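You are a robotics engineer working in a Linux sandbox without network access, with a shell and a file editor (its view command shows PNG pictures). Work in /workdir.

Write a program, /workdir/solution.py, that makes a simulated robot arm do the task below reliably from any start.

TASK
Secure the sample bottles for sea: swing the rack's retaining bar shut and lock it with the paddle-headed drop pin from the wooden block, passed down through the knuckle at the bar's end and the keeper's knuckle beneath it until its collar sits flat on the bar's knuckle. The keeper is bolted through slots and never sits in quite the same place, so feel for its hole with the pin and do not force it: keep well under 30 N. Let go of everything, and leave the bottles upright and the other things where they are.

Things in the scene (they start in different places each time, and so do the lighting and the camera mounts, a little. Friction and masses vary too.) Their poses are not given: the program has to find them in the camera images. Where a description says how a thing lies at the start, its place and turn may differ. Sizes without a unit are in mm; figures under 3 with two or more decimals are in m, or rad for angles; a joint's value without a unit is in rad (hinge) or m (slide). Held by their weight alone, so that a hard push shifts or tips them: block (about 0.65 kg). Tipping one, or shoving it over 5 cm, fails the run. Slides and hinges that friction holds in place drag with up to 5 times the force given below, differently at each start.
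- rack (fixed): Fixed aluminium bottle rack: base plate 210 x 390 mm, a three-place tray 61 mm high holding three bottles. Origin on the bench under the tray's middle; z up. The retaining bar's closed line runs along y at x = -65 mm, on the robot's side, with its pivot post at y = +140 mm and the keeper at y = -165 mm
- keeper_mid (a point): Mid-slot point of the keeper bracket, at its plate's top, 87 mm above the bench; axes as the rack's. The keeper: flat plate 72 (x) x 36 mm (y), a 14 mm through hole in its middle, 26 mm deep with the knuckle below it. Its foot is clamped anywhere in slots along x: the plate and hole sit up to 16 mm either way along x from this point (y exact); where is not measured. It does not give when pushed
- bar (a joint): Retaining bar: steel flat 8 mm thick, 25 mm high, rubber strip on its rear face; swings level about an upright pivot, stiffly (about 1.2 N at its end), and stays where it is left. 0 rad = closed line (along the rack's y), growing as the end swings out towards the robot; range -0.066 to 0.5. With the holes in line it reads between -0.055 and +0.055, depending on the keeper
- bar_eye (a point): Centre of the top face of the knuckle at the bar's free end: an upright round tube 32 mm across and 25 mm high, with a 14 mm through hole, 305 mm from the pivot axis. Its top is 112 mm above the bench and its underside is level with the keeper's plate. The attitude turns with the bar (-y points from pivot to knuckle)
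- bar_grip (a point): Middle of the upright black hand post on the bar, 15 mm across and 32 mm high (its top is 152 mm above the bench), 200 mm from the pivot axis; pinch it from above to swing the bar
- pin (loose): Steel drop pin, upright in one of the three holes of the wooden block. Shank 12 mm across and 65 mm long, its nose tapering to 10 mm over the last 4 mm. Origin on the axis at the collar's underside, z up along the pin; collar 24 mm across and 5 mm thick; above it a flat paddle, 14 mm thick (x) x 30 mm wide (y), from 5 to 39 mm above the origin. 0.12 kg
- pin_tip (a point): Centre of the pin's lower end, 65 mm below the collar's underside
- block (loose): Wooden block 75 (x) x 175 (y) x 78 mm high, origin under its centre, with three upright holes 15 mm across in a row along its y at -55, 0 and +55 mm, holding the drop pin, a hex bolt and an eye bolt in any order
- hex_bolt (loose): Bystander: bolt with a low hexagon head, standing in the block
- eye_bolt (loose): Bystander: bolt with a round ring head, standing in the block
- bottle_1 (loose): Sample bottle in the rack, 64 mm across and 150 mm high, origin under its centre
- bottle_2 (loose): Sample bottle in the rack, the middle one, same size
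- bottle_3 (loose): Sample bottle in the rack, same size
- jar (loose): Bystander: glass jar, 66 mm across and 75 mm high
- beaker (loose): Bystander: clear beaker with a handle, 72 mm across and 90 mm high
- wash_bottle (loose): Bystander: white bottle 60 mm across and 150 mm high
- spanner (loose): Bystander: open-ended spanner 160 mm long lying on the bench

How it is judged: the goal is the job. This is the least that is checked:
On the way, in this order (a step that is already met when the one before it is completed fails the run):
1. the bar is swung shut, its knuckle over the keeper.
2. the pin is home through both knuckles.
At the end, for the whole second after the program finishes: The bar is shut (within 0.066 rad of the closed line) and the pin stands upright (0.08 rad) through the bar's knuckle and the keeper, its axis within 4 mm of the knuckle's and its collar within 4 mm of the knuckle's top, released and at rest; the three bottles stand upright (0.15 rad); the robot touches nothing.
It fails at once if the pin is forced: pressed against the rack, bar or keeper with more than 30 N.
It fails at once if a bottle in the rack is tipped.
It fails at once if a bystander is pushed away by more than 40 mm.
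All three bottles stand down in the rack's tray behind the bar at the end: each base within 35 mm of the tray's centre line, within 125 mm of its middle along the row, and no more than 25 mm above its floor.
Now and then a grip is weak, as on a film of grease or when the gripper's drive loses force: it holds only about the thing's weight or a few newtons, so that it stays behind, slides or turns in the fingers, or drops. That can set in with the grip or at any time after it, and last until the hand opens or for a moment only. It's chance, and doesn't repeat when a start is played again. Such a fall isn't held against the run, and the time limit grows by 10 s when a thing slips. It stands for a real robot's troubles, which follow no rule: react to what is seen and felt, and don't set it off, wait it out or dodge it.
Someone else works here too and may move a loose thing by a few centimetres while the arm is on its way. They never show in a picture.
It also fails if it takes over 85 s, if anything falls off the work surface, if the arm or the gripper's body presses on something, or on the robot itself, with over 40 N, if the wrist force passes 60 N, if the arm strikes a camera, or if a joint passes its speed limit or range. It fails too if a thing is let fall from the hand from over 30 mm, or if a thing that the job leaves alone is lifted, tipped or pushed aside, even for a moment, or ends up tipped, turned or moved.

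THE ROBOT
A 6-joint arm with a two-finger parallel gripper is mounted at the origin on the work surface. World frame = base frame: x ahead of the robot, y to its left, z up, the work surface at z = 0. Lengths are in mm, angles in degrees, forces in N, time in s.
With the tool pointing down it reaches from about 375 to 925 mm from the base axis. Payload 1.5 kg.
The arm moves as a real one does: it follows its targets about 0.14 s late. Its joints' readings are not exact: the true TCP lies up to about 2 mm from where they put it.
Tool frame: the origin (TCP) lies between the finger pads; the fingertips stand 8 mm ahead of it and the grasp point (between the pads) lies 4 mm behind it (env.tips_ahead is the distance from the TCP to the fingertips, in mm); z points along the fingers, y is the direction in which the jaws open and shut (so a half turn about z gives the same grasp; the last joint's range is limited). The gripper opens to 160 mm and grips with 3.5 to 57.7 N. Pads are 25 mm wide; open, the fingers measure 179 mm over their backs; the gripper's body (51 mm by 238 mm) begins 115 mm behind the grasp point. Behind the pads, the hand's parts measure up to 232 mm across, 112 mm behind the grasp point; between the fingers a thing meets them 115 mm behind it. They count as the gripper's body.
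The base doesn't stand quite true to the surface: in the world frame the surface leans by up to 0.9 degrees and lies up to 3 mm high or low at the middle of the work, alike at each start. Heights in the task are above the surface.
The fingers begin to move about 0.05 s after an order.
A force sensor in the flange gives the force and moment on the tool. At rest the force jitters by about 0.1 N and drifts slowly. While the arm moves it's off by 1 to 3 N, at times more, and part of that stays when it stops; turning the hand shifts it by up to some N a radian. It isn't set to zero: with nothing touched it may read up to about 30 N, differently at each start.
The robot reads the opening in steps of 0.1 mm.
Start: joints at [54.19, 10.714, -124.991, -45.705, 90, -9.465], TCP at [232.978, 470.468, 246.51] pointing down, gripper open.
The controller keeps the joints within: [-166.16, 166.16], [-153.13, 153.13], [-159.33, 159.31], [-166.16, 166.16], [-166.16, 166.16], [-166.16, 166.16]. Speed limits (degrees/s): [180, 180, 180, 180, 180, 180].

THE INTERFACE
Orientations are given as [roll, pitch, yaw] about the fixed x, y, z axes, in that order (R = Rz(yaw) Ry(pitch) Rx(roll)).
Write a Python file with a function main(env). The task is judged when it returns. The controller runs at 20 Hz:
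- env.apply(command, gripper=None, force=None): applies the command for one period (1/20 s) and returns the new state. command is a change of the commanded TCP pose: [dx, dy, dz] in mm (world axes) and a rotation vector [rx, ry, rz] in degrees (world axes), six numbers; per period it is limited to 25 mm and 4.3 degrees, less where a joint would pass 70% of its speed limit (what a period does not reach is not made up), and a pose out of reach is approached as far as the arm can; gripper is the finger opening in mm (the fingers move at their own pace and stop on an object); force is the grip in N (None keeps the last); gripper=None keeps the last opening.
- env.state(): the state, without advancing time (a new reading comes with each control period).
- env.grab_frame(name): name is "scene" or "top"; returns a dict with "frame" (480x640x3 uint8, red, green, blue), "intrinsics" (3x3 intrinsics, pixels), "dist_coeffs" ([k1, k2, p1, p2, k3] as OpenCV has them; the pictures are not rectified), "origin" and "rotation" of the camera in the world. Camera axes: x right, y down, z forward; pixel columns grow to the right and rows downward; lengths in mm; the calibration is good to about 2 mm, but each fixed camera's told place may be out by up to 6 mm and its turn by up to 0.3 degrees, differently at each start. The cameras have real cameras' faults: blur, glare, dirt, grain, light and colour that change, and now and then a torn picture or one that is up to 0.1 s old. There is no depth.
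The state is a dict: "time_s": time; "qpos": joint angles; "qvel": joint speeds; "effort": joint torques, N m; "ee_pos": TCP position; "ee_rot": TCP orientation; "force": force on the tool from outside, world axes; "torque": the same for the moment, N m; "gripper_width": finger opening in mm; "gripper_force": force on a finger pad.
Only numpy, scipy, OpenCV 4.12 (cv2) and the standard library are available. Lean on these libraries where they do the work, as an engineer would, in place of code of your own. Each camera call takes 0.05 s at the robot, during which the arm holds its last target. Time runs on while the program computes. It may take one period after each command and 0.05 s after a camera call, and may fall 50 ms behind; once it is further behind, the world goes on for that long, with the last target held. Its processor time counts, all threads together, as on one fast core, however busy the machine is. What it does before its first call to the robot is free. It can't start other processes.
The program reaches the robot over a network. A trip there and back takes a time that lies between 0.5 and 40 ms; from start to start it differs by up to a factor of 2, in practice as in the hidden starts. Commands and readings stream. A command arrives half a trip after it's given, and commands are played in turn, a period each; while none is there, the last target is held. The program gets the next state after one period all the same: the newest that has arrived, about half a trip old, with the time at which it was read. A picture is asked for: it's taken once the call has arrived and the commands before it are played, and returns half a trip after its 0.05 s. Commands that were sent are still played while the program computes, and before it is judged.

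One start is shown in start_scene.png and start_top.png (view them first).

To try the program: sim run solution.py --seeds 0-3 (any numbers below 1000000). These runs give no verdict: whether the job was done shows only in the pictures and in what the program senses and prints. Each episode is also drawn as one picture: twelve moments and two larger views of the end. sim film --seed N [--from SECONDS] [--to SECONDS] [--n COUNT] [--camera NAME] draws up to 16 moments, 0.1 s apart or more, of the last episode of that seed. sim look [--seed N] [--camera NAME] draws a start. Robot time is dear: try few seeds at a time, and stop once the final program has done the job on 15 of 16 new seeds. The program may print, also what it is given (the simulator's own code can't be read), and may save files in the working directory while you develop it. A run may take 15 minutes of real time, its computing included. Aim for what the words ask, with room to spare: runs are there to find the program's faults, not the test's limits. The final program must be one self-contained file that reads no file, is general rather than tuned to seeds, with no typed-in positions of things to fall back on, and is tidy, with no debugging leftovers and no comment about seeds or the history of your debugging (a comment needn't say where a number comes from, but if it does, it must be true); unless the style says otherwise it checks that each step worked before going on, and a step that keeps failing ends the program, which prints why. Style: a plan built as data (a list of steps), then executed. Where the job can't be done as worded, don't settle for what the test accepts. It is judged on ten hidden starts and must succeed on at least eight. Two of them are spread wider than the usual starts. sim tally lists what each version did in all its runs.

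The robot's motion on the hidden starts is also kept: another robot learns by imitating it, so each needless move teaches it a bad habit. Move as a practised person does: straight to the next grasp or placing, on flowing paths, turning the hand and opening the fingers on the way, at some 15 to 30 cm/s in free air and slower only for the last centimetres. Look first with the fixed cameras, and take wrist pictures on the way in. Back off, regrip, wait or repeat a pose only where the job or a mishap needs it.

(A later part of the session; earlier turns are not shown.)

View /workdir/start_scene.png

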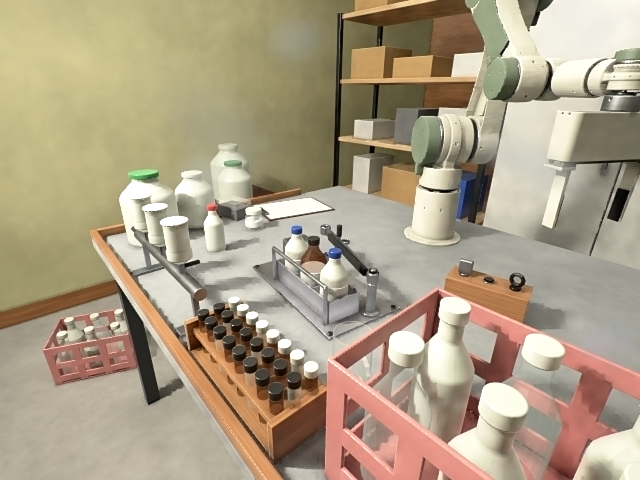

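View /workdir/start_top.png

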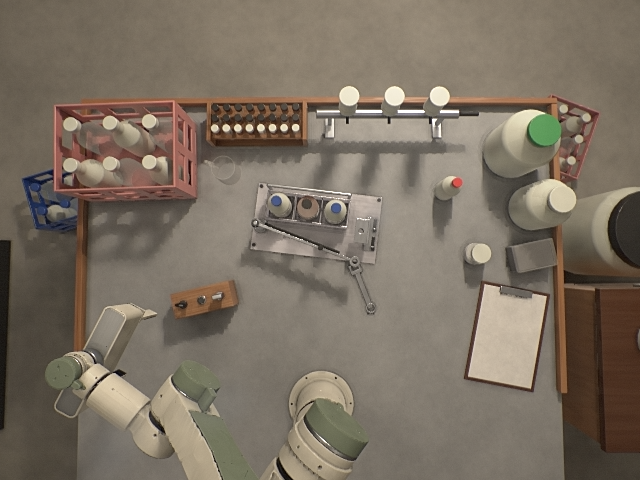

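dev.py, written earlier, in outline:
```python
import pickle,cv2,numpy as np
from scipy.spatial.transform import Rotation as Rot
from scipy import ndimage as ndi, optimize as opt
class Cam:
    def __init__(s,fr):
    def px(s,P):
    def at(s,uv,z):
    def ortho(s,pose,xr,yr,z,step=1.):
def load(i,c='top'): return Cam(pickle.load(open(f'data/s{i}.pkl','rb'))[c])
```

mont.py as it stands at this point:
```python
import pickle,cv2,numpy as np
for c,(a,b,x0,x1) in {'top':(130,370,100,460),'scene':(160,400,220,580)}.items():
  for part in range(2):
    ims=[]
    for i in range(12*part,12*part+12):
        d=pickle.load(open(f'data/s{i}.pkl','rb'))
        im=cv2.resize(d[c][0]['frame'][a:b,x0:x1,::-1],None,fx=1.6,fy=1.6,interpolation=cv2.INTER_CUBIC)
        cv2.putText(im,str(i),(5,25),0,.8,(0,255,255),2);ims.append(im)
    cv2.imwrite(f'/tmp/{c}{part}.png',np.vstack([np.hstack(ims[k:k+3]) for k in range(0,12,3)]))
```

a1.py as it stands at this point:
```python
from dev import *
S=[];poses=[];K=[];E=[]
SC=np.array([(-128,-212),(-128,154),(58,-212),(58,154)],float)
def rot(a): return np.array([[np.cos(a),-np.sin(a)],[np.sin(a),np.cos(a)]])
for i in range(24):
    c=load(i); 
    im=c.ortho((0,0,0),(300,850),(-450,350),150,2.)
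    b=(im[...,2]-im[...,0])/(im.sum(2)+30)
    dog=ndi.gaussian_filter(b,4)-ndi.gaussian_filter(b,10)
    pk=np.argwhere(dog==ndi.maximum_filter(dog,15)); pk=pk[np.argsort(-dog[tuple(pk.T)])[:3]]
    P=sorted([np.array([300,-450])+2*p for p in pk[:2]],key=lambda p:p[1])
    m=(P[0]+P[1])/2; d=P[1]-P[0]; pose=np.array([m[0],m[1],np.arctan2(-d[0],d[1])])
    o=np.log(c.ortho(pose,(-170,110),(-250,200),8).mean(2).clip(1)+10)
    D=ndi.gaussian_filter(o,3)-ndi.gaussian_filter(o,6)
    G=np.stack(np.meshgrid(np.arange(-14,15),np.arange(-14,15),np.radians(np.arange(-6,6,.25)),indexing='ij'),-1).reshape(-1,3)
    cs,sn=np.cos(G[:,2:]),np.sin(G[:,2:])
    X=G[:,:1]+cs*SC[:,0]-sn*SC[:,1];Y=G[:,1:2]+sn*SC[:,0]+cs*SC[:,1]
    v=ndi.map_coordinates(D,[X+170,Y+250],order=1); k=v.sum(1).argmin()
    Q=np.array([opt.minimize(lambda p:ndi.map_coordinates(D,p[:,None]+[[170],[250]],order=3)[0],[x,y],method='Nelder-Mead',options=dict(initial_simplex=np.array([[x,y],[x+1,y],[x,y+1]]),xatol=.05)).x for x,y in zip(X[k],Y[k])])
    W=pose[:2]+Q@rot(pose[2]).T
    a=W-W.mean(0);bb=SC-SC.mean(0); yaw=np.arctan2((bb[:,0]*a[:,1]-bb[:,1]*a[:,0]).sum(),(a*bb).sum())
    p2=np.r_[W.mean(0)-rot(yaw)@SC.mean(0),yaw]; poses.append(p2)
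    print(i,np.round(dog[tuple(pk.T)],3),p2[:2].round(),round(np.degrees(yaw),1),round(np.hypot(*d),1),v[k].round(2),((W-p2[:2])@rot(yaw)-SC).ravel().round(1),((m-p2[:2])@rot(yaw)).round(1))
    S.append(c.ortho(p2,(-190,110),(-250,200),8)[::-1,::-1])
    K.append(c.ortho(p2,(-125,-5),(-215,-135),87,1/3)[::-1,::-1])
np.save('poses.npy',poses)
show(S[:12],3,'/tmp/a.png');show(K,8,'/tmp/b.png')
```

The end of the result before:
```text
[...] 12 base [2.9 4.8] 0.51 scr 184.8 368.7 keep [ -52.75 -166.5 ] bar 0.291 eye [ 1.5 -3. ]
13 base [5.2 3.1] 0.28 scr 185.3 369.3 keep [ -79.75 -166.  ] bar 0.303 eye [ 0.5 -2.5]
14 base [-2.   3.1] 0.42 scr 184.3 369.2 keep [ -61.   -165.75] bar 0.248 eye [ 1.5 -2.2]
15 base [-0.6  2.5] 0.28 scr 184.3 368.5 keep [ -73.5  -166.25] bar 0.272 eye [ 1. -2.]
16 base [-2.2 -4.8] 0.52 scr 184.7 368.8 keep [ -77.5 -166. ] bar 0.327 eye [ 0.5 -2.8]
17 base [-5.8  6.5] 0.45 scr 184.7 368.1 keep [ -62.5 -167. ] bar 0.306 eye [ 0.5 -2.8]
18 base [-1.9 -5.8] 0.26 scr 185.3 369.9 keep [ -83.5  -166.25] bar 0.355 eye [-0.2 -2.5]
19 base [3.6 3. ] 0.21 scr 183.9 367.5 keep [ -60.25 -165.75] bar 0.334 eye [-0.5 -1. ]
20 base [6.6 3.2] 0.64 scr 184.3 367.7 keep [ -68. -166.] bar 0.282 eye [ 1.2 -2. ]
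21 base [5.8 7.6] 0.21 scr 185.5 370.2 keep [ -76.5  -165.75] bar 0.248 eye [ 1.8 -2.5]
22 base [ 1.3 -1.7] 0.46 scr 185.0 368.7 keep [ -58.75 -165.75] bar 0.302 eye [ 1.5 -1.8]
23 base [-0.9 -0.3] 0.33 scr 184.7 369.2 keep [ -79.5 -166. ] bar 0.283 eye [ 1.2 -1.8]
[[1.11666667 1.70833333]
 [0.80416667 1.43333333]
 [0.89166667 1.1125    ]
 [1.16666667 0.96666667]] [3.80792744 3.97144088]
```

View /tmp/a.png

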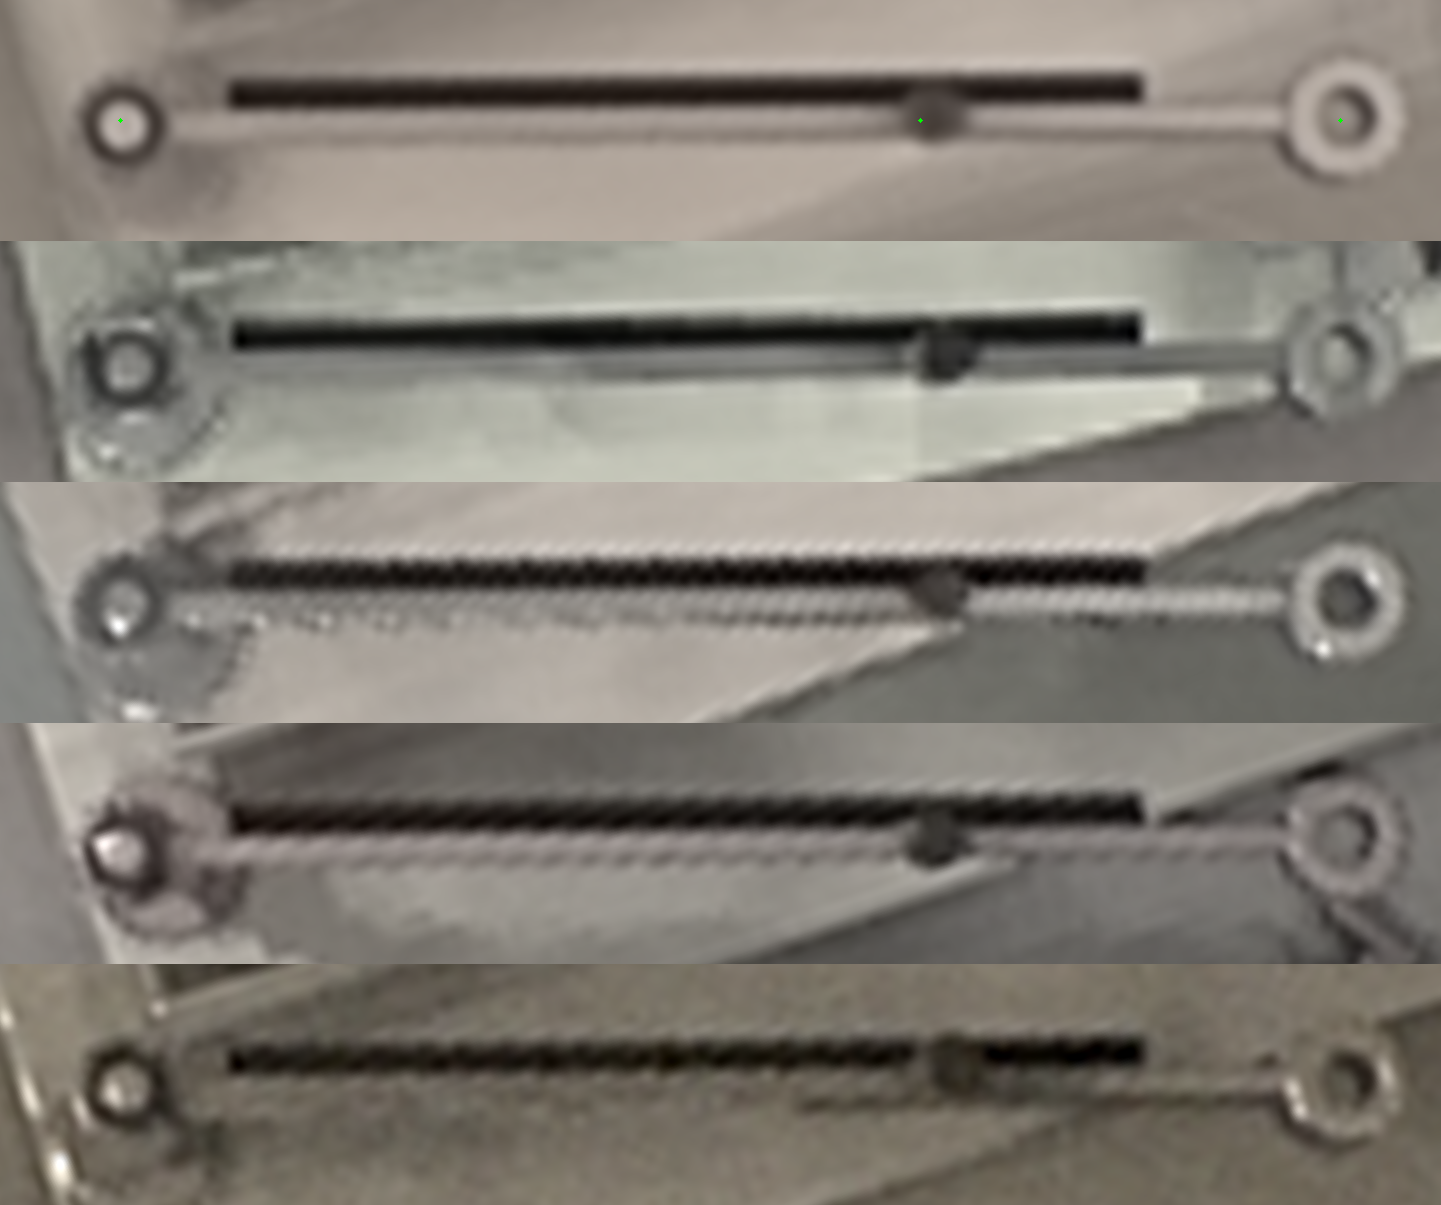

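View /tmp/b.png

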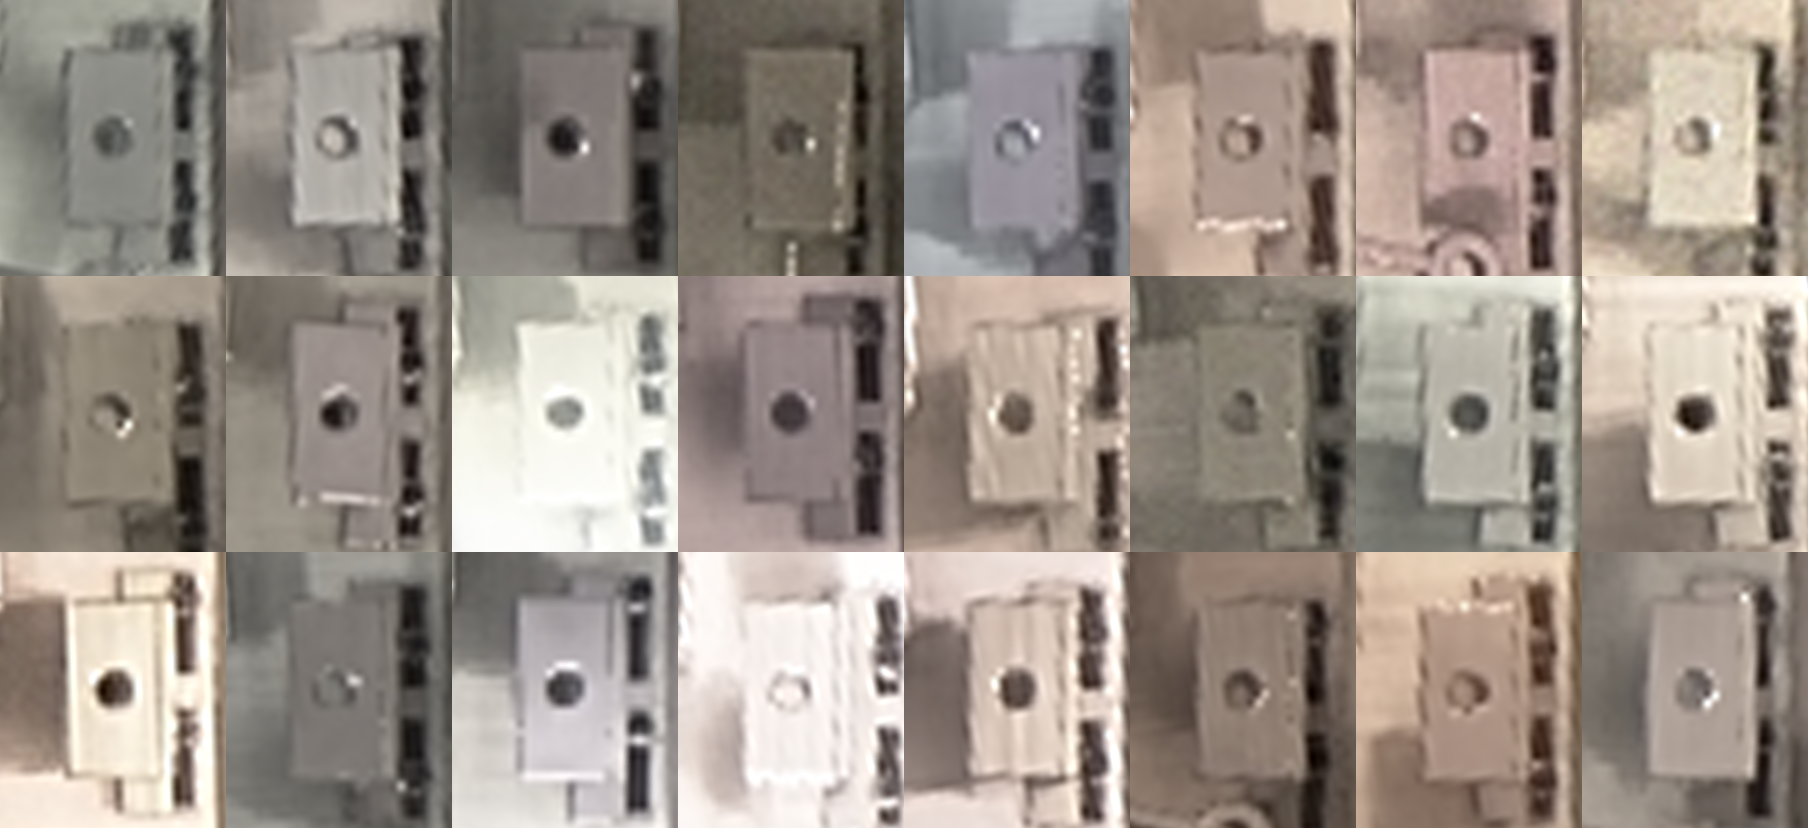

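```bash
cd /workdir; cat > part_see.py <<'E'
"""Swing the bottle rack's retaining bar shut and lock it with the drop pin.

The top camera finds the rack, the bar, the keeper's hole and the pin. Its pose
is corrected from the bolt holes in the robot's own base and from where the hand
holds the bar. The last millimetres are felt with the pin.

Lengths are in mm, angles in rad, forces in N. All poses are in the bench frame:
the world frame, tilted and lowered so that the bench top is z = 0.
"""
from functools import cached_property

import cv2
import numpy as np
from scipy import ndimage, optimize, signal
from scipy.spatial.transform import Rotation

# The cell. The bench's lean and height were measured by touching it with the fingertips.
BENCH_TILT = Rotation.from_rotvec([0.0092, 0.0004, 0.0])
BENCH_ORIGIN = np.array([0.0, 0.0, -2.2])
START_TCP = np.array([232.978, 470.468, 246.51])
START_YAW = np.radians(54.19 + 9.465)
BASE_HOLES = np.array([[0, -90, 12], [77.9, -45, 12], [77.9, 45, 12], [0, 90, 12]])
PERIOD = 0.05

# The rack, in its own frame. The screws are the three that the keeper never hides.
SCREWS = np.array([[-125.8, 155.7], [58.8, -213.3], [58.8, 155.7]])
SCREW_TOP = 9.0
CAP_SPACING, CAP_TOP = 165.0, 150.0
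PIVOT = np.array([-65.0, 140.0])
KEEPER_MID = np.array([-65.0, -165.0])
KEEPER_TOP = 87.0
EYE_RADIUS, EYE_TOP = 305.0, 112.0
POST_RADIUS, POST_TOP, POST_WIDTH = 200.0, 152.0, 15.0
STRIP_OFFSET = 8.0

# The block and the pin.
BLOCK_HALF = np.array([37.5, 87.5])
BLOCK_TOP = 78.0
BLOCK_HOLES = np.array([[0.0, -55.0], [0.0, 0.0], [0.0, 55.0]])
SHANK, PADDLE_TOP, PADDLE_THICKNESS = 65.0, 39.0, 14.0


class StepFailed(Exception):
    """A step did not have its effect; the message says why."""


# ---------------------------------------------------------------- geometry

def heading(angle):
    return np.stack([np.cos(angle), np.sin(angle)], -1)


def place(pose, local):
    """Points given in the frame `pose` = (x, y, yaw), in the bench frame. Both broadcast."""
    pose, local = np.asarray(pose, float), np.asarray(local, float)
    return (pose[..., :2] + local[..., :1] * heading(pose[..., 2])
            + local[..., 1:] * heading(pose[..., 2] + np.pi / 2))


def grid(*axes):
    return np.stack(np.meshgrid(*axes, indexing="ij"), -1)


def span(half, step):
    return np.arange(-half, half + step / 2, step)


def to_bench(point):
    return BENCH_TILT.inv().apply(np.asarray(point) - BENCH_ORIGIN)


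def bar_pose(rack, angle):
    """Frame at the pivot: -y runs along the bar, +x is the way it shuts."""
    angle = np.asarray(angle, float)
    return np.stack(np.broadcast_arrays(*place(rack, PIVOT), rack[2] - angle), -1)


def bar_angle_towards(rack, point):
    dx, dy = place([0, 0, -rack[2]], point - place(rack, PIVOT))
    return np.arctan2(-dx, -dy)


def best_pose(score, guess, reach, steps):
    """The (x, y, yaw) near `guess` that scores highest, by ever finer grid searches."""
    pose, reach = np.array(guess, float), np.array(reach, float)
    for count in steps:
        poses = pose + grid(*[np.linspace(-r, r, count) if r else [0.0] for r in reach]).reshape(-1, 1, 3)
        scores = score(poses)
        pose, reach = poses[scores.argmax(), 0], reach * 2.4 / (count - 1)
    return pose, scores.max()


# ---------------------------------------------------------------- seeing

class View:
    """The median of a few top pictures, sampled at points of the bench frame."""

    def __init__(self, env, count):
        shots = [env.grab_frame("top") for _ in range(count)]
        frames = [shot["frame"] for shot in shots]
        for done in range(count // 2 + 1):
            for i in range(count - 1 - done):
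                frames[i:i + 2] = cv2.min(*frames[i:i + 2]), cv2.max(*frames[i:i + 2])
        self.rgb = frames[count // 2].astype(np.float32)
        self.intrinsics = np.array(shots[0]["intrinsics"])
        self.distortion = shots[0]["dist_coeffs"]
        self.origin = to_bench(shots[0]["origin"])
        self.axes = (BENCH_TILT.inv() * Rotation.from_euler("xyz", shots[0]["rotation"], degrees=True)).as_matrix()

    @cached_property
    def light(self):
        return np.log(cv2.transform(self.rgb, np.ones((1, 3)) / 3) + 10)

    @cached_property
    def warmth(self):
        """High on wood, low on the blue caps, whatever the brightness."""
        red, green, blue = cv2.split(cv2.GaussianBlur(self.rgb, (0, 0), 0.6))
        return (red - blue) / (red + green + blue + 30)

    @cached_property
    def spots(self):
        """High on small dark dots."""
        return cv2.GaussianBlur(self.light, (0, 0), 2.0) - cv2.GaussianBlur(self.light, (0, 0), 0.9)

    @cached_property
    def edges(self):
        return np.sqrt(np.hypot(*np.gradient(cv2.GaussianBlur(self.light, (0, 0), 0.5))))

    def pixels(self, xy, z):
        ray = (xy - self.origin[:2]) @ self.axes[:2] + np.multiply.outer(z - self.origin[2], self.axes[2])
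        x, y = ray[..., 0] / ray[..., 2], ray[..., 1] / ray[..., 2]
        k1, k2, p1, p2, k3 = self.distortion
        r2 = x * x + y * y
        gain = 1 + r2 * (k1 + r2 * (k2 + r2 * k3))
        bent = np.stack([x * gain + 2 * p1 * x * y + p2 * (r2 + 2 * x * x),
                         y * gain + 2 * p2 * x * y + p1 * (r2 + 2 * y * y)], -1)
        return bent * np.diag(self.intrinsics)[:2] + self.intrinsics[:2, 2]

    def sample(self, image, xy, z):
        uv = self.pixels(xy, z)
        return ndimage.map_coordinates(image, [uv[..., 1], uv[..., 0]], order=1, mode="nearest")

    def dot_centre(self, xy, z):
        """Centroid of the dark dot next to `xy`."""
        for _ in range(3):
            points = (xy + grid(span(6, 1), span(6, 1))).reshape(-1, 2)
            value = self.sample(self.spots, points, z)
            xy = np.average(points, axis=0, weights=np.maximum(value - value.max() / 3, 1e-9))
        return xy


class CameraError:
    """Kalman estimate of the error in the top camera's told place and turn."""

    def __init__(self, origin):
        self.origin = origin
        self.mean = np.zeros(6)
        self.cov = np.diag([3.0] * 3 + [np.radians(0.12)] * 3) ** 2

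    def jacobian(self, seen, z):
        ray = np.r_[seen, z] - self.origin
        return np.c_[np.eye(2), -ray[:2] / ray[2]] @ np.c_[np.eye(3), np.cross(ray, np.eye(3))]

    def correct(self, seen, z):
        return seen + self.jacobian(seen, z) @ self.mean

    def learn(self, seen, z, true, direction, sigma):
        """What is seen at `seen` lies at `true`, as far as `direction` goes."""
        row = direction @ self.jacobian(seen, z)
        gain = self.cov @ row / (row @ self.cov @ row + sigma ** 2)
        self.mean = self.mean + gain * (direction @ (true - self.correct(seen, z)))
        self.cov = self.cov - np.outer(gain, row @ self.cov)


def calibrate(view):
    """The camera's error as told by the bolt holes in the robot's base flange."""
    holes = to_bench(BASE_HOLES)
    z = holes[:, 2].mean()
    pose, _ = best_pose(lambda p: view.sample(view.spots, place(p, holes[:, :2]), z).mean(1),
                        [0, 0, 0], [16, 16, 0], [33])
    error = CameraError(view.origin)
    for hole in holes:
        seen = view.dot_centre(place(pose, hole[:2]), hole[2])
        if np.linalg.norm(seen - place(pose, hole[:2])) < 2.0:
            for direction in np.eye(2):
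                error.learn(seen, hole[2], hole[:2], direction, 0.8)
    return error


def find_rack(view):
    """Rack pose: roughly from the two blue caps, then from the screws in its plate."""
    points = grid(np.arange(300, 900, 4.0), np.arange(-550, 450, 4.0))
    blue = -view.sample(view.warmth, points, CAP_TOP)
    blue = ndimage.gaussian_filter(blue, 2) - ndimage.gaussian_filter(blue, 5)
    peaks = blue == ndimage.maximum_filter(blue, 9)
    caps = points[peaks][np.argsort(-blue[peaks])[:4]]
    pairs = [(a, b) for a in caps for b in caps
             if b[1] > a[1] and abs(np.linalg.norm(b - a) - CAP_SPACING) < 25]

    def score(poses):
        return np.sqrt(view.sample(view.spots, place(poses, SCREWS), SCREW_TOP).clip(0)).mean(1)

    fits = [best_pose(score, [*(a + b) / 2, np.arctan2(a[0] - b[0], b[1] - a[1])], [18, 18, 0.12], [31, 7])
            for a, b in pairs]
    pose, quality = max(fits, key=lambda fit: fit[1], default=(None, 0))
    if quality < 0.2:
        raise StepFailed("the rack is not in the picture")
    screws = np.array([view.dot_centre(xy, SCREW_TOP) for xy in place(pose, SCREWS)])
    return optimize.least_squares(lambda p: (place(p, SCREWS) - screws).ravel(), pose).x


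def find_keeper(view, rack):
    """Centre of the keeper's hole: a round edge in a plain plate."""
    ring = heading(np.arange(32) * np.pi / 16)
    centres = (KEEPER_MID + grid(span(19, 0.25), span(1, 0.5))).reshape(-1, 1, 2)
    rim, plate = (view.sample(view.edges, place(rack, centres + r * ring), KEEPER_TOP).mean(1) for r in (7, 13))
    return place(rack, [centres[(rim - plate).argmax(), 0, 0], KEEPER_MID[1]])


def find_bar(view, rack):
    """The bar's angle, from the black rubber strip along it."""
    angles = np.arange(-0.09, 0.54, 0.001)
    poses = bar_pose(rack, angles)[:, None]
    along = -np.r_[np.arange(60, 185, 5.0), np.arange(220, 250, 3.0)]
    front, strip, back = (view.sample(view.light, place(poses, grid([STRIP_OFFSET + side], along)[0]), EYE_TOP - 1)
                          for side in (-7, 0, 7))
    darkness = ndimage.gaussian_filter1d((np.minimum(front, back) - strip).mean(1), 3)
    if darkness.max() < 0.12:
        raise StepFailed("the bar is not in the picture")
    return angles[darkness.argmax()]


def outline_contrast(view, poses):
    """How much more wood-coloured it is just inside the block's outline than outside."""
    contrast = []
    for normal in ([1, 0], [-1, 0], [0, 1], [0, -1]):
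        normal = np.array(normal)
        along = normal[::-1] * BLOCK_HALF
        side = normal * BLOCK_HALF + np.linspace(-0.85, 0.85, int(np.abs(along).max() / 6))[:, None] * along
        inside, outside = place(poses, side - 3 * normal), place(poses, side + 3 * normal)
        faces_camera = ((view.origin[:2] - inside) * (outside - inside)).sum(-1) > 0
        z = np.where(faces_camera, 0.0, BLOCK_TOP)
        contrast.append(view.sample(view.warmth, inside, z) - view.sample(view.warmth, outside, z))
    return np.concatenate(contrast, 1).clip(0).mean(1)


def find_block(view):
    """Block pose, and the contrast of its outline."""
    points = grid(np.arange(50, 850, 6.0), np.arange(-600, 750, 6.0))
    wood = view.sample(view.warmth, points, BLOCK_TOP)
    wood = np.clip(wood - np.median(wood), 0, 0.2)
    fits = []
    for yaw in np.radians(np.arange(-90, 90, 10)):
        beyond = (np.abs(place([0, 0, -yaw], grid(span(126, 6), span(126, 6)))) - BLOCK_HALF).max(-1)
        inside, around = beyond < 0, (beyond > 8) & (beyond < 26)
        match = cv2.filter2D(wood, -1, inside / inside.sum() - 1.5 * around / around.sum())
        fits.append((match.max(), *points.reshape(-1, 2)[match.argmax()], yaw))
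    if max(fits)[0] < 0.03:
        raise StepFailed("the block is not in the picture")
    return best_pose(lambda p: outline_contrast(view, p), max(fits)[1:], [18, 18, 0.15], [13, 7, 5])


def paddle_fits(view, block):
    """For each hole, the yaw and score of a bright grey paddle top above it."""
    top = grid(span(4, 2), span(12, 2)).reshape(-1, 2)
    flanks = grid([-10.0, 10.0], span(12, 2)).reshape(-1, 2)
    z = BLOCK_TOP + PADDLE_TOP
    blue = np.log(view.rgb[..., 2] + 10)

    def score(poses):
        inside = view.sample(blue, place(poses, top), z)
        return inside.mean(1) - 0.5 * inside.std(1) - view.sample(blue, place(poses, flanks), z).mean(1)

    return [best_pose(score, [*hole, block[2]], [2, 2, 0.7], [5, 5, 5]) for hole in place(block, BLOCK_HOLES)]
E
cat > t1.py <<'E'
import pickle,time,glob,sys
exec(open('part_see.py').read())
class E:
    def __init__(s,f): s.f=list(f)
    def grab_frame(s,n): return s.f.pop(0)
A=[];KY=[];S=[]
from dev import show
for i in range(24):
    d=pickle.load(open(f'data/s{i}.pkl','rb')); t=time.process_time()
    v=View(E(d['top']),3);ce=calibrate(v);r=find_rack(v);k=find_keeper(v,r);a=find_bar(v,r);t1=time.process_time();b,q=find_block(v);pf=paddle_fits(v,b);t2=time.process_time()
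    v2=View(E(d['top'][3:]),1); 
    print(i,(ce.correct(r[:2],100)-r[:2]).round(1),r.round(2),round(bar_angle_towards(r,k)*305,1),round(a,3),'| rep',np.round([(find_bar(v2,r)-a)*305,np.linalg.norm(find_keeper(v2,r)-k),np.linalg.norm(find_block(v2)[0]-b)],1),round(q,3),[round(f[1],2) for f in pf],round(t1-t,2),round(t2-t1,2))
    A.append(v.sample(v.light,place(bar_pose(r,a),grid(span(30,.25),np.arange(-330,30,.25))),112.))
    p=max(pf,key=lambda f:f[1])[0]; hole=place(b,BLOCK_HOLES)[np.argmax([f[1] for f in pf])]
    o=np.dstack([v.sample(v.rgb[...,c],place([*hole,p[2]],grid(span(25,.25),span(25,.25))),117.) for c in range(3)]).copy(); cv2.rectangle(o,(40,72),(160,128),(0,255,0));S.append(o)
m=np.exp(np.mean(A,0)).astype(np.float32)*1.5
for y,rr in((0,(9,)),(-200,(7.5,)),(-305,(7,16))):
    for q in rr: cv2.circle(m,(int((330+y)*4),120),int(q*4),255,1)
show([m],1,'/tmp/a.png');show(S,8,'/tmp/b.png')
E
python3 t1.py
```

View /tmp/a.png

View /tmp/b.png

```text
0 [ 3.4 -9.3] [ 5.5268e+02 -1.0481e+02  1.8000e-01] 3.7 0.233 | rep [0. 0. 0.] 0.069 [np.float32(0.01), np.float32(0.03), np.float32(0.47)] 0.04 0.07
1 [-3.7 -3.2] [ 5.9990e+02 -1.4956e+02 -2.0000e-01] -0.2 0.365 | rep [0.  0.  0.2] 0.059 [np.float32(0.77), np.float32(0.05), np.float32(0.0)] 0.03 0.07
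2 [-0.6  3.8] [ 5.6284e+02 -4.7040e+01  2.0000e-02] -2.5 0.324 | rep [0. 0. 0.] 0.07 [np.float32(0.5), np.float32(-0.03), np.float32(0.12)] 0.03 0.07
3 [-5.9 -1.7] [ 6.6556e+02 -1.6316e+02  4.0000e-02] 0.7 0.325 | rep [0.  0.2 0.6] 0.071 [np.float32(1.12), np.float32(0.16), np.float32(-0.15)] 0.03 0.07
4 [ 0.1 -2.5] [ 6.717e+02 -2.286e+01 -9.000e-02] -0.2 0.28 | rep [0. 0. 0.] 0.049 [np.float32(0.47), np.float32(-0.1), np.float32(0.05)] 0.04 0.07
5 [ 2.5 -1.6] [ 6.0666e+02 -9.6070e+01 -1.7000e-01] -13.7 0.382 | rep [0.  0.  0.3] 0.066 [np.float32(0.11), np.float32(0.21), np.float32(0.43)] 0.03 0.07
6 [1.3 3.7] [ 6.3390e+02 -1.4171e+02 -5.0000e-02] 10.7 0.222 | rep [0.  0.  0.7] 0.095 [np.float32(-0.0), np.float32(-0.01), np.float32(0.76)] 0.03 0.07
7 [-6.2 -3.4] [ 6.7233e+02 -1.1684e+02  1.1000e-01] -5.5 0.268 | rep [0.3 0.3 0. ] 0.054 [np.float32(0.7), np.float32(0.2), np.float32(-0.01)] 0.04 0.07
8 [-0.1  2.7] [ 6.5936e+02 -8.8970e+01 -1.1000e-01] -8.7 0.392 | rep [0.  0.  0.7] 0.058 [np.float32(0.06), np.float32(0.3), np.float32(0.73)] 0.04 0.07
9 [-0.1  1.7] [ 5.9814e+02 -9.8210e+01  1.1000e-01] -1.5 0.256 | rep [0.  0.  0.7] 0.079 [np.float32(0.06), np.float32(0.1), np.float32(0.54)] 0.03 0.07
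10 [6.5 1.8] [ 6.3567e+02 -5.2890e+01 -1.9000e-01] 0.7 0.328 | rep [0.  0.  0.5] 0.059 [np.float32(0.02), np.float32(0.54), np.float32(0.05)] 0.03 0.07
11 [-0.3 -2. ] [ 5.5255e+02 -7.3390e+01 -2.0000e-02] 10.5 0.307 | rep [0.3 0.  0. ] 0.079 [np.float32(0.66), np.float32(-0.07), np.float32(0.03)] 0.03 0.07
12 [-2.3 -4. ] [ 6.412e+02  3.410e+01 -1.300e-01] -12.7 0.295 | rep [0. 0. 0.] 0.098 [np.float32(-0.07), np.float32(0.71), np.float32(0.03)] 0.04 0.07
13 [-4.2 -3.2] [ 6.181e+02 -2.958e+01 -1.000e-01] 14.5 0.306 | rep [0.  0.2 0. ] 0.05 [np.float32(0.06), np.float32(-0.01), np.float32(0.58)] 0.03 0.07
14 [ 2.2 -3.1] [ 5.8571e+02 -7.0770e+01  1.5000e-01] -4.7 0.249 | rep [0.3 0.  0. ] 0.049 [np.float32(0.69), np.float32(0.05), np.float32(0.17)] 0.04 0.07
15 [ 0.8 -2.6] [ 5.6272e+02 -3.8090e+01 -1.8000e-01] 8.0 0.275 | rep [0. 0. 0.] 0.066 [np.float32(0.16), np.float32(0.14), np.float32(0.52)] 0.03 0.07
16 [2.6 4.5] [ 5.1263e+02 -1.4578e+02 -6.0000e-02] 12.0 0.332 | rep [0. 0. 1.] 0.077 [np.float32(-0.03), np.float32(-0.2), np.float32(0.54)] 0.03 0.07
17 [ 5.9 -6.1] [ 6.0419e+02 -5.3620e+01 -5.0000e-02] -3.0 0.312 | rep [0.  0.2 0.2] 0.058 [np.float32(0.09), np.float32(0.65), np.float32(-0.08)] 0.03 0.07
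18 [1.8 5.5] [ 6.0387e+02 -9.5460e+01  1.0000e-02] 18.0 0.358 | rep [0. 0. 0.] 0.074 [np.float32(0.03), np.float32(0.61), np.float32(0.02)] 0.03 0.07
19 [-2.5 -2.5] [ 6.6562e+02  3.3890e+01 -1.7000e-01] -5.2 0.34 | rep [0.3 0.2 0. ] 0.063 [np.float32(0.12), np.float32(0.45), np.float32(0.11)] 0.03 0.07
20 [-4.5 -3.4] [ 6.1935e+02 -1.0954e+02 -1.7000e-01] 2.5 0.287 | rep [0. 0. 0.] 0.075 [np.float32(0.1), np.float32(-0.01), np.float32(0.54)] 0.03 0.07
21 [-4.7 -7.1] [ 7.0000e+02 -1.4793e+02 -1.6000e-01] 11.0 0.253 | rep [-0.3  0.   0. ] 0.061 [np.float32(0.56), np.float32(-0.09), np.float32(0.0)] 0.04 0.07
22 [-0.4  1.7] [ 5.2826e+02 -1.2665e+02 -1.6000e-01] -6.7 0.307 | rep [0. 0. 0.] 0.068 [np.float32(-0.04), np.float32(0.85), np.float32(0.15)] 0.03 0.07
23 [1.4 0.5] [ 5.9321e+02 -1.5613e+02  6.0000e-02] 13.7 0.286 | rep [0. 0. 0.] 0.071 [np.float32(-0.04), np.float32(0.08), np.float32(0.54)] 0.03 0.07
```

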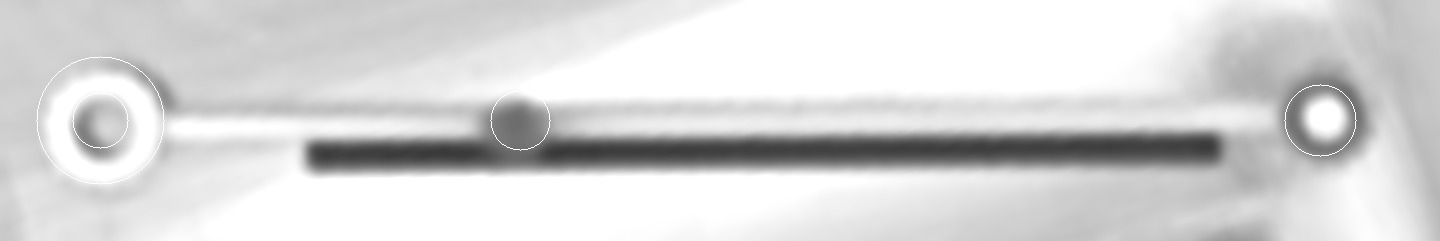

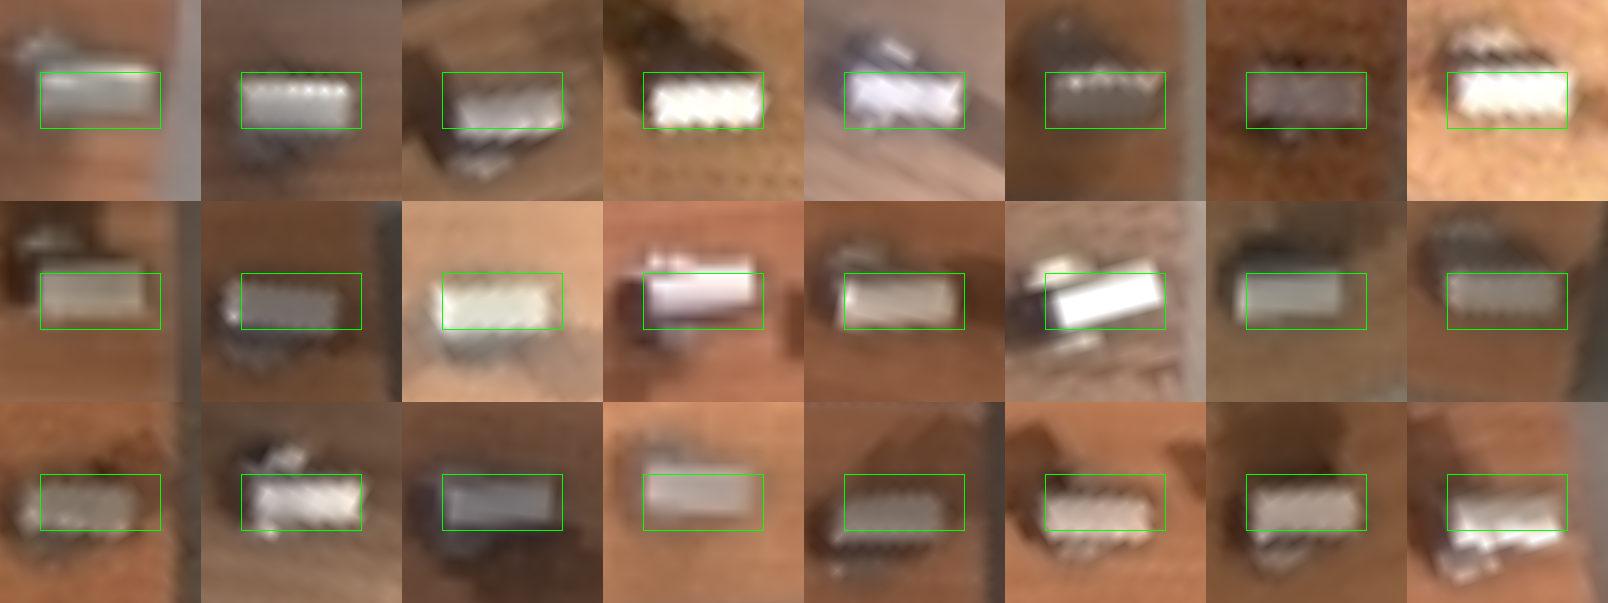

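```bash
cd /workdir; sed -i 's/^SCREWS = .*/SCREWS = np.array([[-124.1, 155.3], [60.5, -213.7], [60.5, 155.3]])/; s/^STRIP_OFFSET = .*/STRIP_OFFSET = 8.5/' part_see.py; python3 t1.py >/dev/null
cat > part_arm.py <<'E'


# ---------------------------------------------------------------- moving

class Arm:
    """The hand, pointing straight down at the bench. A pose is (x, y, z, direction of the jaws)."""

    def __init__(self, env):
        self.env = env
        self.sent_position = START_TCP
        self.sent_rotation = Rotation.from_euler("xyz", [np.pi, 0, START_YAW])
        self.target = np.r_[to_bench(START_TCP), START_YAW - np.pi / 2]
        self.read(env.state())

    def read(self, state):
        self.position = to_bench(state["ee_pos"])
        self.force = np.array(state["force"])
        self.width = state["gripper_width"]

    def send(self, pose, width=None, grip=None):
        """Aim at `pose` for one period."""
        position = BENCH_TILT.apply(pose[:3]) + BENCH_ORIGIN
        rotation = BENCH_TILT * Rotation.from_euler("xyz", [np.pi, 0, pose[3] + np.pi / 2])
        turn = (rotation * self.sent_rotation.inv()).as_rotvec(degrees=True)
        self.read(self.env.apply(np.r_[position - self.sent_position, turn], gripper=width, force=grip))
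        self.target, self.sent_position, self.sent_rotation = np.array(pose, float), position, rotation

    def hold(self, periods, width=None, grip=None):
        """Stay put; returns the mean force."""
        forces = []
        for _ in range(periods):
            self.send(self.target, width, grip)
            forces.append(self.force)
        return np.mean(forces, axis=0)

    def path(self, legs, blend=7):
        """A pose for each period along `legs` of (pose, speed), with corners and speed changes rounded off."""
        poses, times = [self.target], [0.0]
        for pose, speed in legs:
            move = pose - poses[-1]
            times.append(times[-1] + max(np.linalg.norm(move[:3]) / speed, abs(move[3]) / 1.1, 1e-3))
            poses.append(pose)
        clock = np.arange(1 - blend, times[-1] / PERIOD + blend) * PERIOD
        window = signal.windows.hann(blend + 2)[1:-1]
        return np.stack([np.convolve(np.interp(clock, times, axis), window / window.sum(), "valid")
                         for axis in np.transpose(poses)], -1)[1:]

    def arc_to(self, pose, start, speed):
        """Legs from `start` to `pose` that bow outwards where the straight line would pass too near the base."""
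        poses = np.linspace(start, pose, 13)[1:]
        radius = np.hypot(poses[:, 0], poses[:, 1])
        nearest = min(430.0, np.hypot(*start[:2]), radius[-1])
        poses[:, :2] *= np.maximum(nearest / radius, 1)[:, None]
        return [(p, speed) for p in poses]
E
cat > part_exp.py <<'E'

def run(env):
    arm=Arm(env); v=View(env,5); ce=calibrate(v); rack=find_rack(v); keeper=find_keeper(v,rack); a0=find_bar(v,rack); block,q=find_block(v)
    pf=paddle_fits(v,block); hi=int(np.argmax([f[1] for f in pf])); hole=place(block,BLOCK_HOLES)[hi]; pyaw=pf[hi][0][2]
    a1=bar_angle_towards(rack,keeper)
    def go(legs,width=None,grip=None,blend=7):
        for p in arm.path(legs,blend): arm.send(p,width,grip)
    def post(a,z): 
        b=bar_pose(rack,a); return np.r_[ce.correct(place(b,[0,-200]),135),z,b[2]]
    env.mark('topost')
    go(arm.arc_to(post(a0,195),arm.target,280)+[(post(a0,138),130)],40,20)
    env.mark('pinch'); arm.hold(4)
    for w in np.arange(30,9,-1.5): arm.send(arm.target,w)
    arm.hold(3,0); env.snap('post')
    env.mark('swing')
    go([(post(a,138),90) for a in np.linspace(a0,a1,8)[1:]]); arm.hold(5)
    held=arm.position[:2].copy(); print('swing err',held-post(a1,138)[:2])
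    env.mark('release'); arm.hold(3,40)
    up=post(a1,200); pin=np.r_[ce.correct(hole,100),160,pyaw]
    env.mark('topin')
    go([(up,160)]+arm.arc_to(pin+[0,0,25,0],up,280)+[(pin-[0,0,20,0],130)],45)
    env.snap('hover'); v2=View(env,1); a2=find_bar(v2,rack); print('bar off at eye',(a2-a1)*305)
    b=bar_pose(rack,a2); ce.learn(place(b,[0,-200]),135,held,heading(b[2]),.5)
    pin=np.r_[ce.correct(hole,100),78+20,pyaw]
    go([(pin,100)]); env.mark('pinch2'); arm.hold(4)
    for w in np.arange(30,9,-1.5): arm.send(arm.target,w,30)
    arm.hold(4,0); env.snap('pin')
    env.mark('lift'); up=pin+[0,0,125,0]
    eye=ce.correct(place(b,[0,-305]),112); eye+=heading(b[2])*((held-eye)@heading(b[2]))
    T=lambda h:np.r_[eye,112+85+h,b[2]]
    go([(pin+[0,0,70,0],100),(up+[0,0,30,0],200)]+arm.arc_to(T(60),up+[0,0,30,0],280)+[(T(30),100)])
    env.mark('approach');go([(T(5),40)],grip=8); env.snap('eye'); f0=arm.hold(5); env.mark('press')
    for k in range(200):
        arm.send(arm.target-[0,0,.5,0])
        if arm.force[2]-f0[2]>3: break
    arm.hold(6); print('contact h',arm.position[2]-T(0)[2],'eye',eye,arm.force-f0)
    env.mark('push')
    for k in range(20):
        if arm.force[2]-f0[2]>20: break
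        arm.send(arm.target-[0,0,.2,0])
    arm.hold(6)
E
cat > part_log.py <<'E'

import pickle as _pk, time as _tm
class _Env:
    def __init__(s,env): s.e=env; s.L=[]; s.M=[]; s.F=[]; s.tips_ahead=env.tips_ahead; s.c=START_TCP.copy(); s.g=[160,0]
    def state(s): return s.e.state()
    def apply(s,c,gripper=None,force=None):
        r=s.e.apply(c,gripper=gripper,force=force); s.c=s.c+c[:3]
        if gripper is not None: s.g[0]=gripper
        if force is not None: s.g[1]=force
        s.L.append(np.r_[r['time_s'],s.c,r['ee_pos'],r['force'],r['torque'],r['gripper_width'],r['gripper_force'],s.g,r['ee_rot']]); return r
    def grab_frame(s,n):
        f=s.e.grab_frame(n); s.F.append((n,len(s.L),f)); return f
    def mark(s,n): s.M.append((len(s.L),n))
    def snap(s,n): s.grab_frame('top'); s.grab_frame('scene')
def main(env):
    e=_Env(env); name='logs/%d.pkl'%(_tm.time()*1000%1e8+np.random.default_rng().integers(1000))
    print(name)
    try: run(e)
    finally: _pk.dump((e.L,e.M,e.F),open(name,'wb'))
E
mkdir -p logs; cat part_see.py part_arm.py part_exp.py part_log.py > exp.py; sim run exp.py --seeds 0-2
cat > pl.py <<'E'
import pickle,sys,numpy as np
exec(open('part_see.py').read())
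L,M,F=pickle.load(open(sys.argv[1],'rb'));L=np.array(L);M=dict(M)
t0,t1=float(sys.argv[2]),float(sys.argv[3]);st=int(sys.argv[4]) if len(sys.argv)>4 else 1
f0=None
print([(round(L[min(k,len(L)-1),0],1),v) for k,v in M.items()])
for i,l in enumerate(L):
    if t0<=l[0]<=t1:
        if f0 is None: f0=l[7:13].copy()
        if i%st==0 or i in M: print('%.2f'%l[0],'%.1f %.1f %.1f |'%tuple(to_bench(l[4:7])),'%5.1f %5.1f %5.1f |'%tuple(l[1:4]-l[4:7]),'%5.1f %5.1f %5.1f | %5.2f %5.2f %5.2f |'%tuple(l[7:13]-f0),'%.1f %.1f %.0f %.0f'%tuple(l[13:17]),M.get(i,''))
E
```

View /tmp/a.png

```text
seed 0: ran (19.01 s, 0.08 s of it while the program computed)
  peaks (forces smoothed over 0.04 s; joint_speed as a share of its limit): {'wrist_N': 14.43, 'joint_speed': 0.31}
  printed:
    logs/19229043.pkl
    swing err [0.46129802 0.43662537]
    bar off at eye -1.3550286653896828
    contact h 4.284939481527715 eye [ 501.48093321 -301.88691034] [-1.13060621  0.72955764  7.8303537 ]
seed 1: ran (20.89 s, 0.08 s of it while the program computed)
  peaks (forces smoothed over 0.04 s; joint_speed as a share of its limit): {'wrist_N': 15.5, 'joint_speed': 0.26}
  printed:
    logs/19228520.pkl
    swing err [-0.82040141 -0.40705168]
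    bar off at eye 2.270028665389607
    contact h -0.588951352947845 eye [ 516.38347782 -289.07799857] [-1.06786448  0.962608    9.41925659]
seed 2: ran (21.24 s, 0.1 s of it while the program computed)
  peaks (forces smoothed over 0.04 s; joint_speed as a share of its limit): {'wrist_N': 11.13, 'joint_speed': 0.23}
  printed:
    logs/19229300.pkl
    swing err [0.04242762 0.49719549]
    bar off at eye -1.38500151168488
    contact h -1.0155541932209644 eye [ 600.42307394 -331.76637616] [-2.164294    1.74118504  8.95149709]
seed 0 drawn, picture: /workdir/pics/film_28_0.png
seed 1 drawn, picture: /workdir/pics/film_28_1.png
seed 2 drawn, picture: /workdir/pics/film_28_2.png
3 run
```

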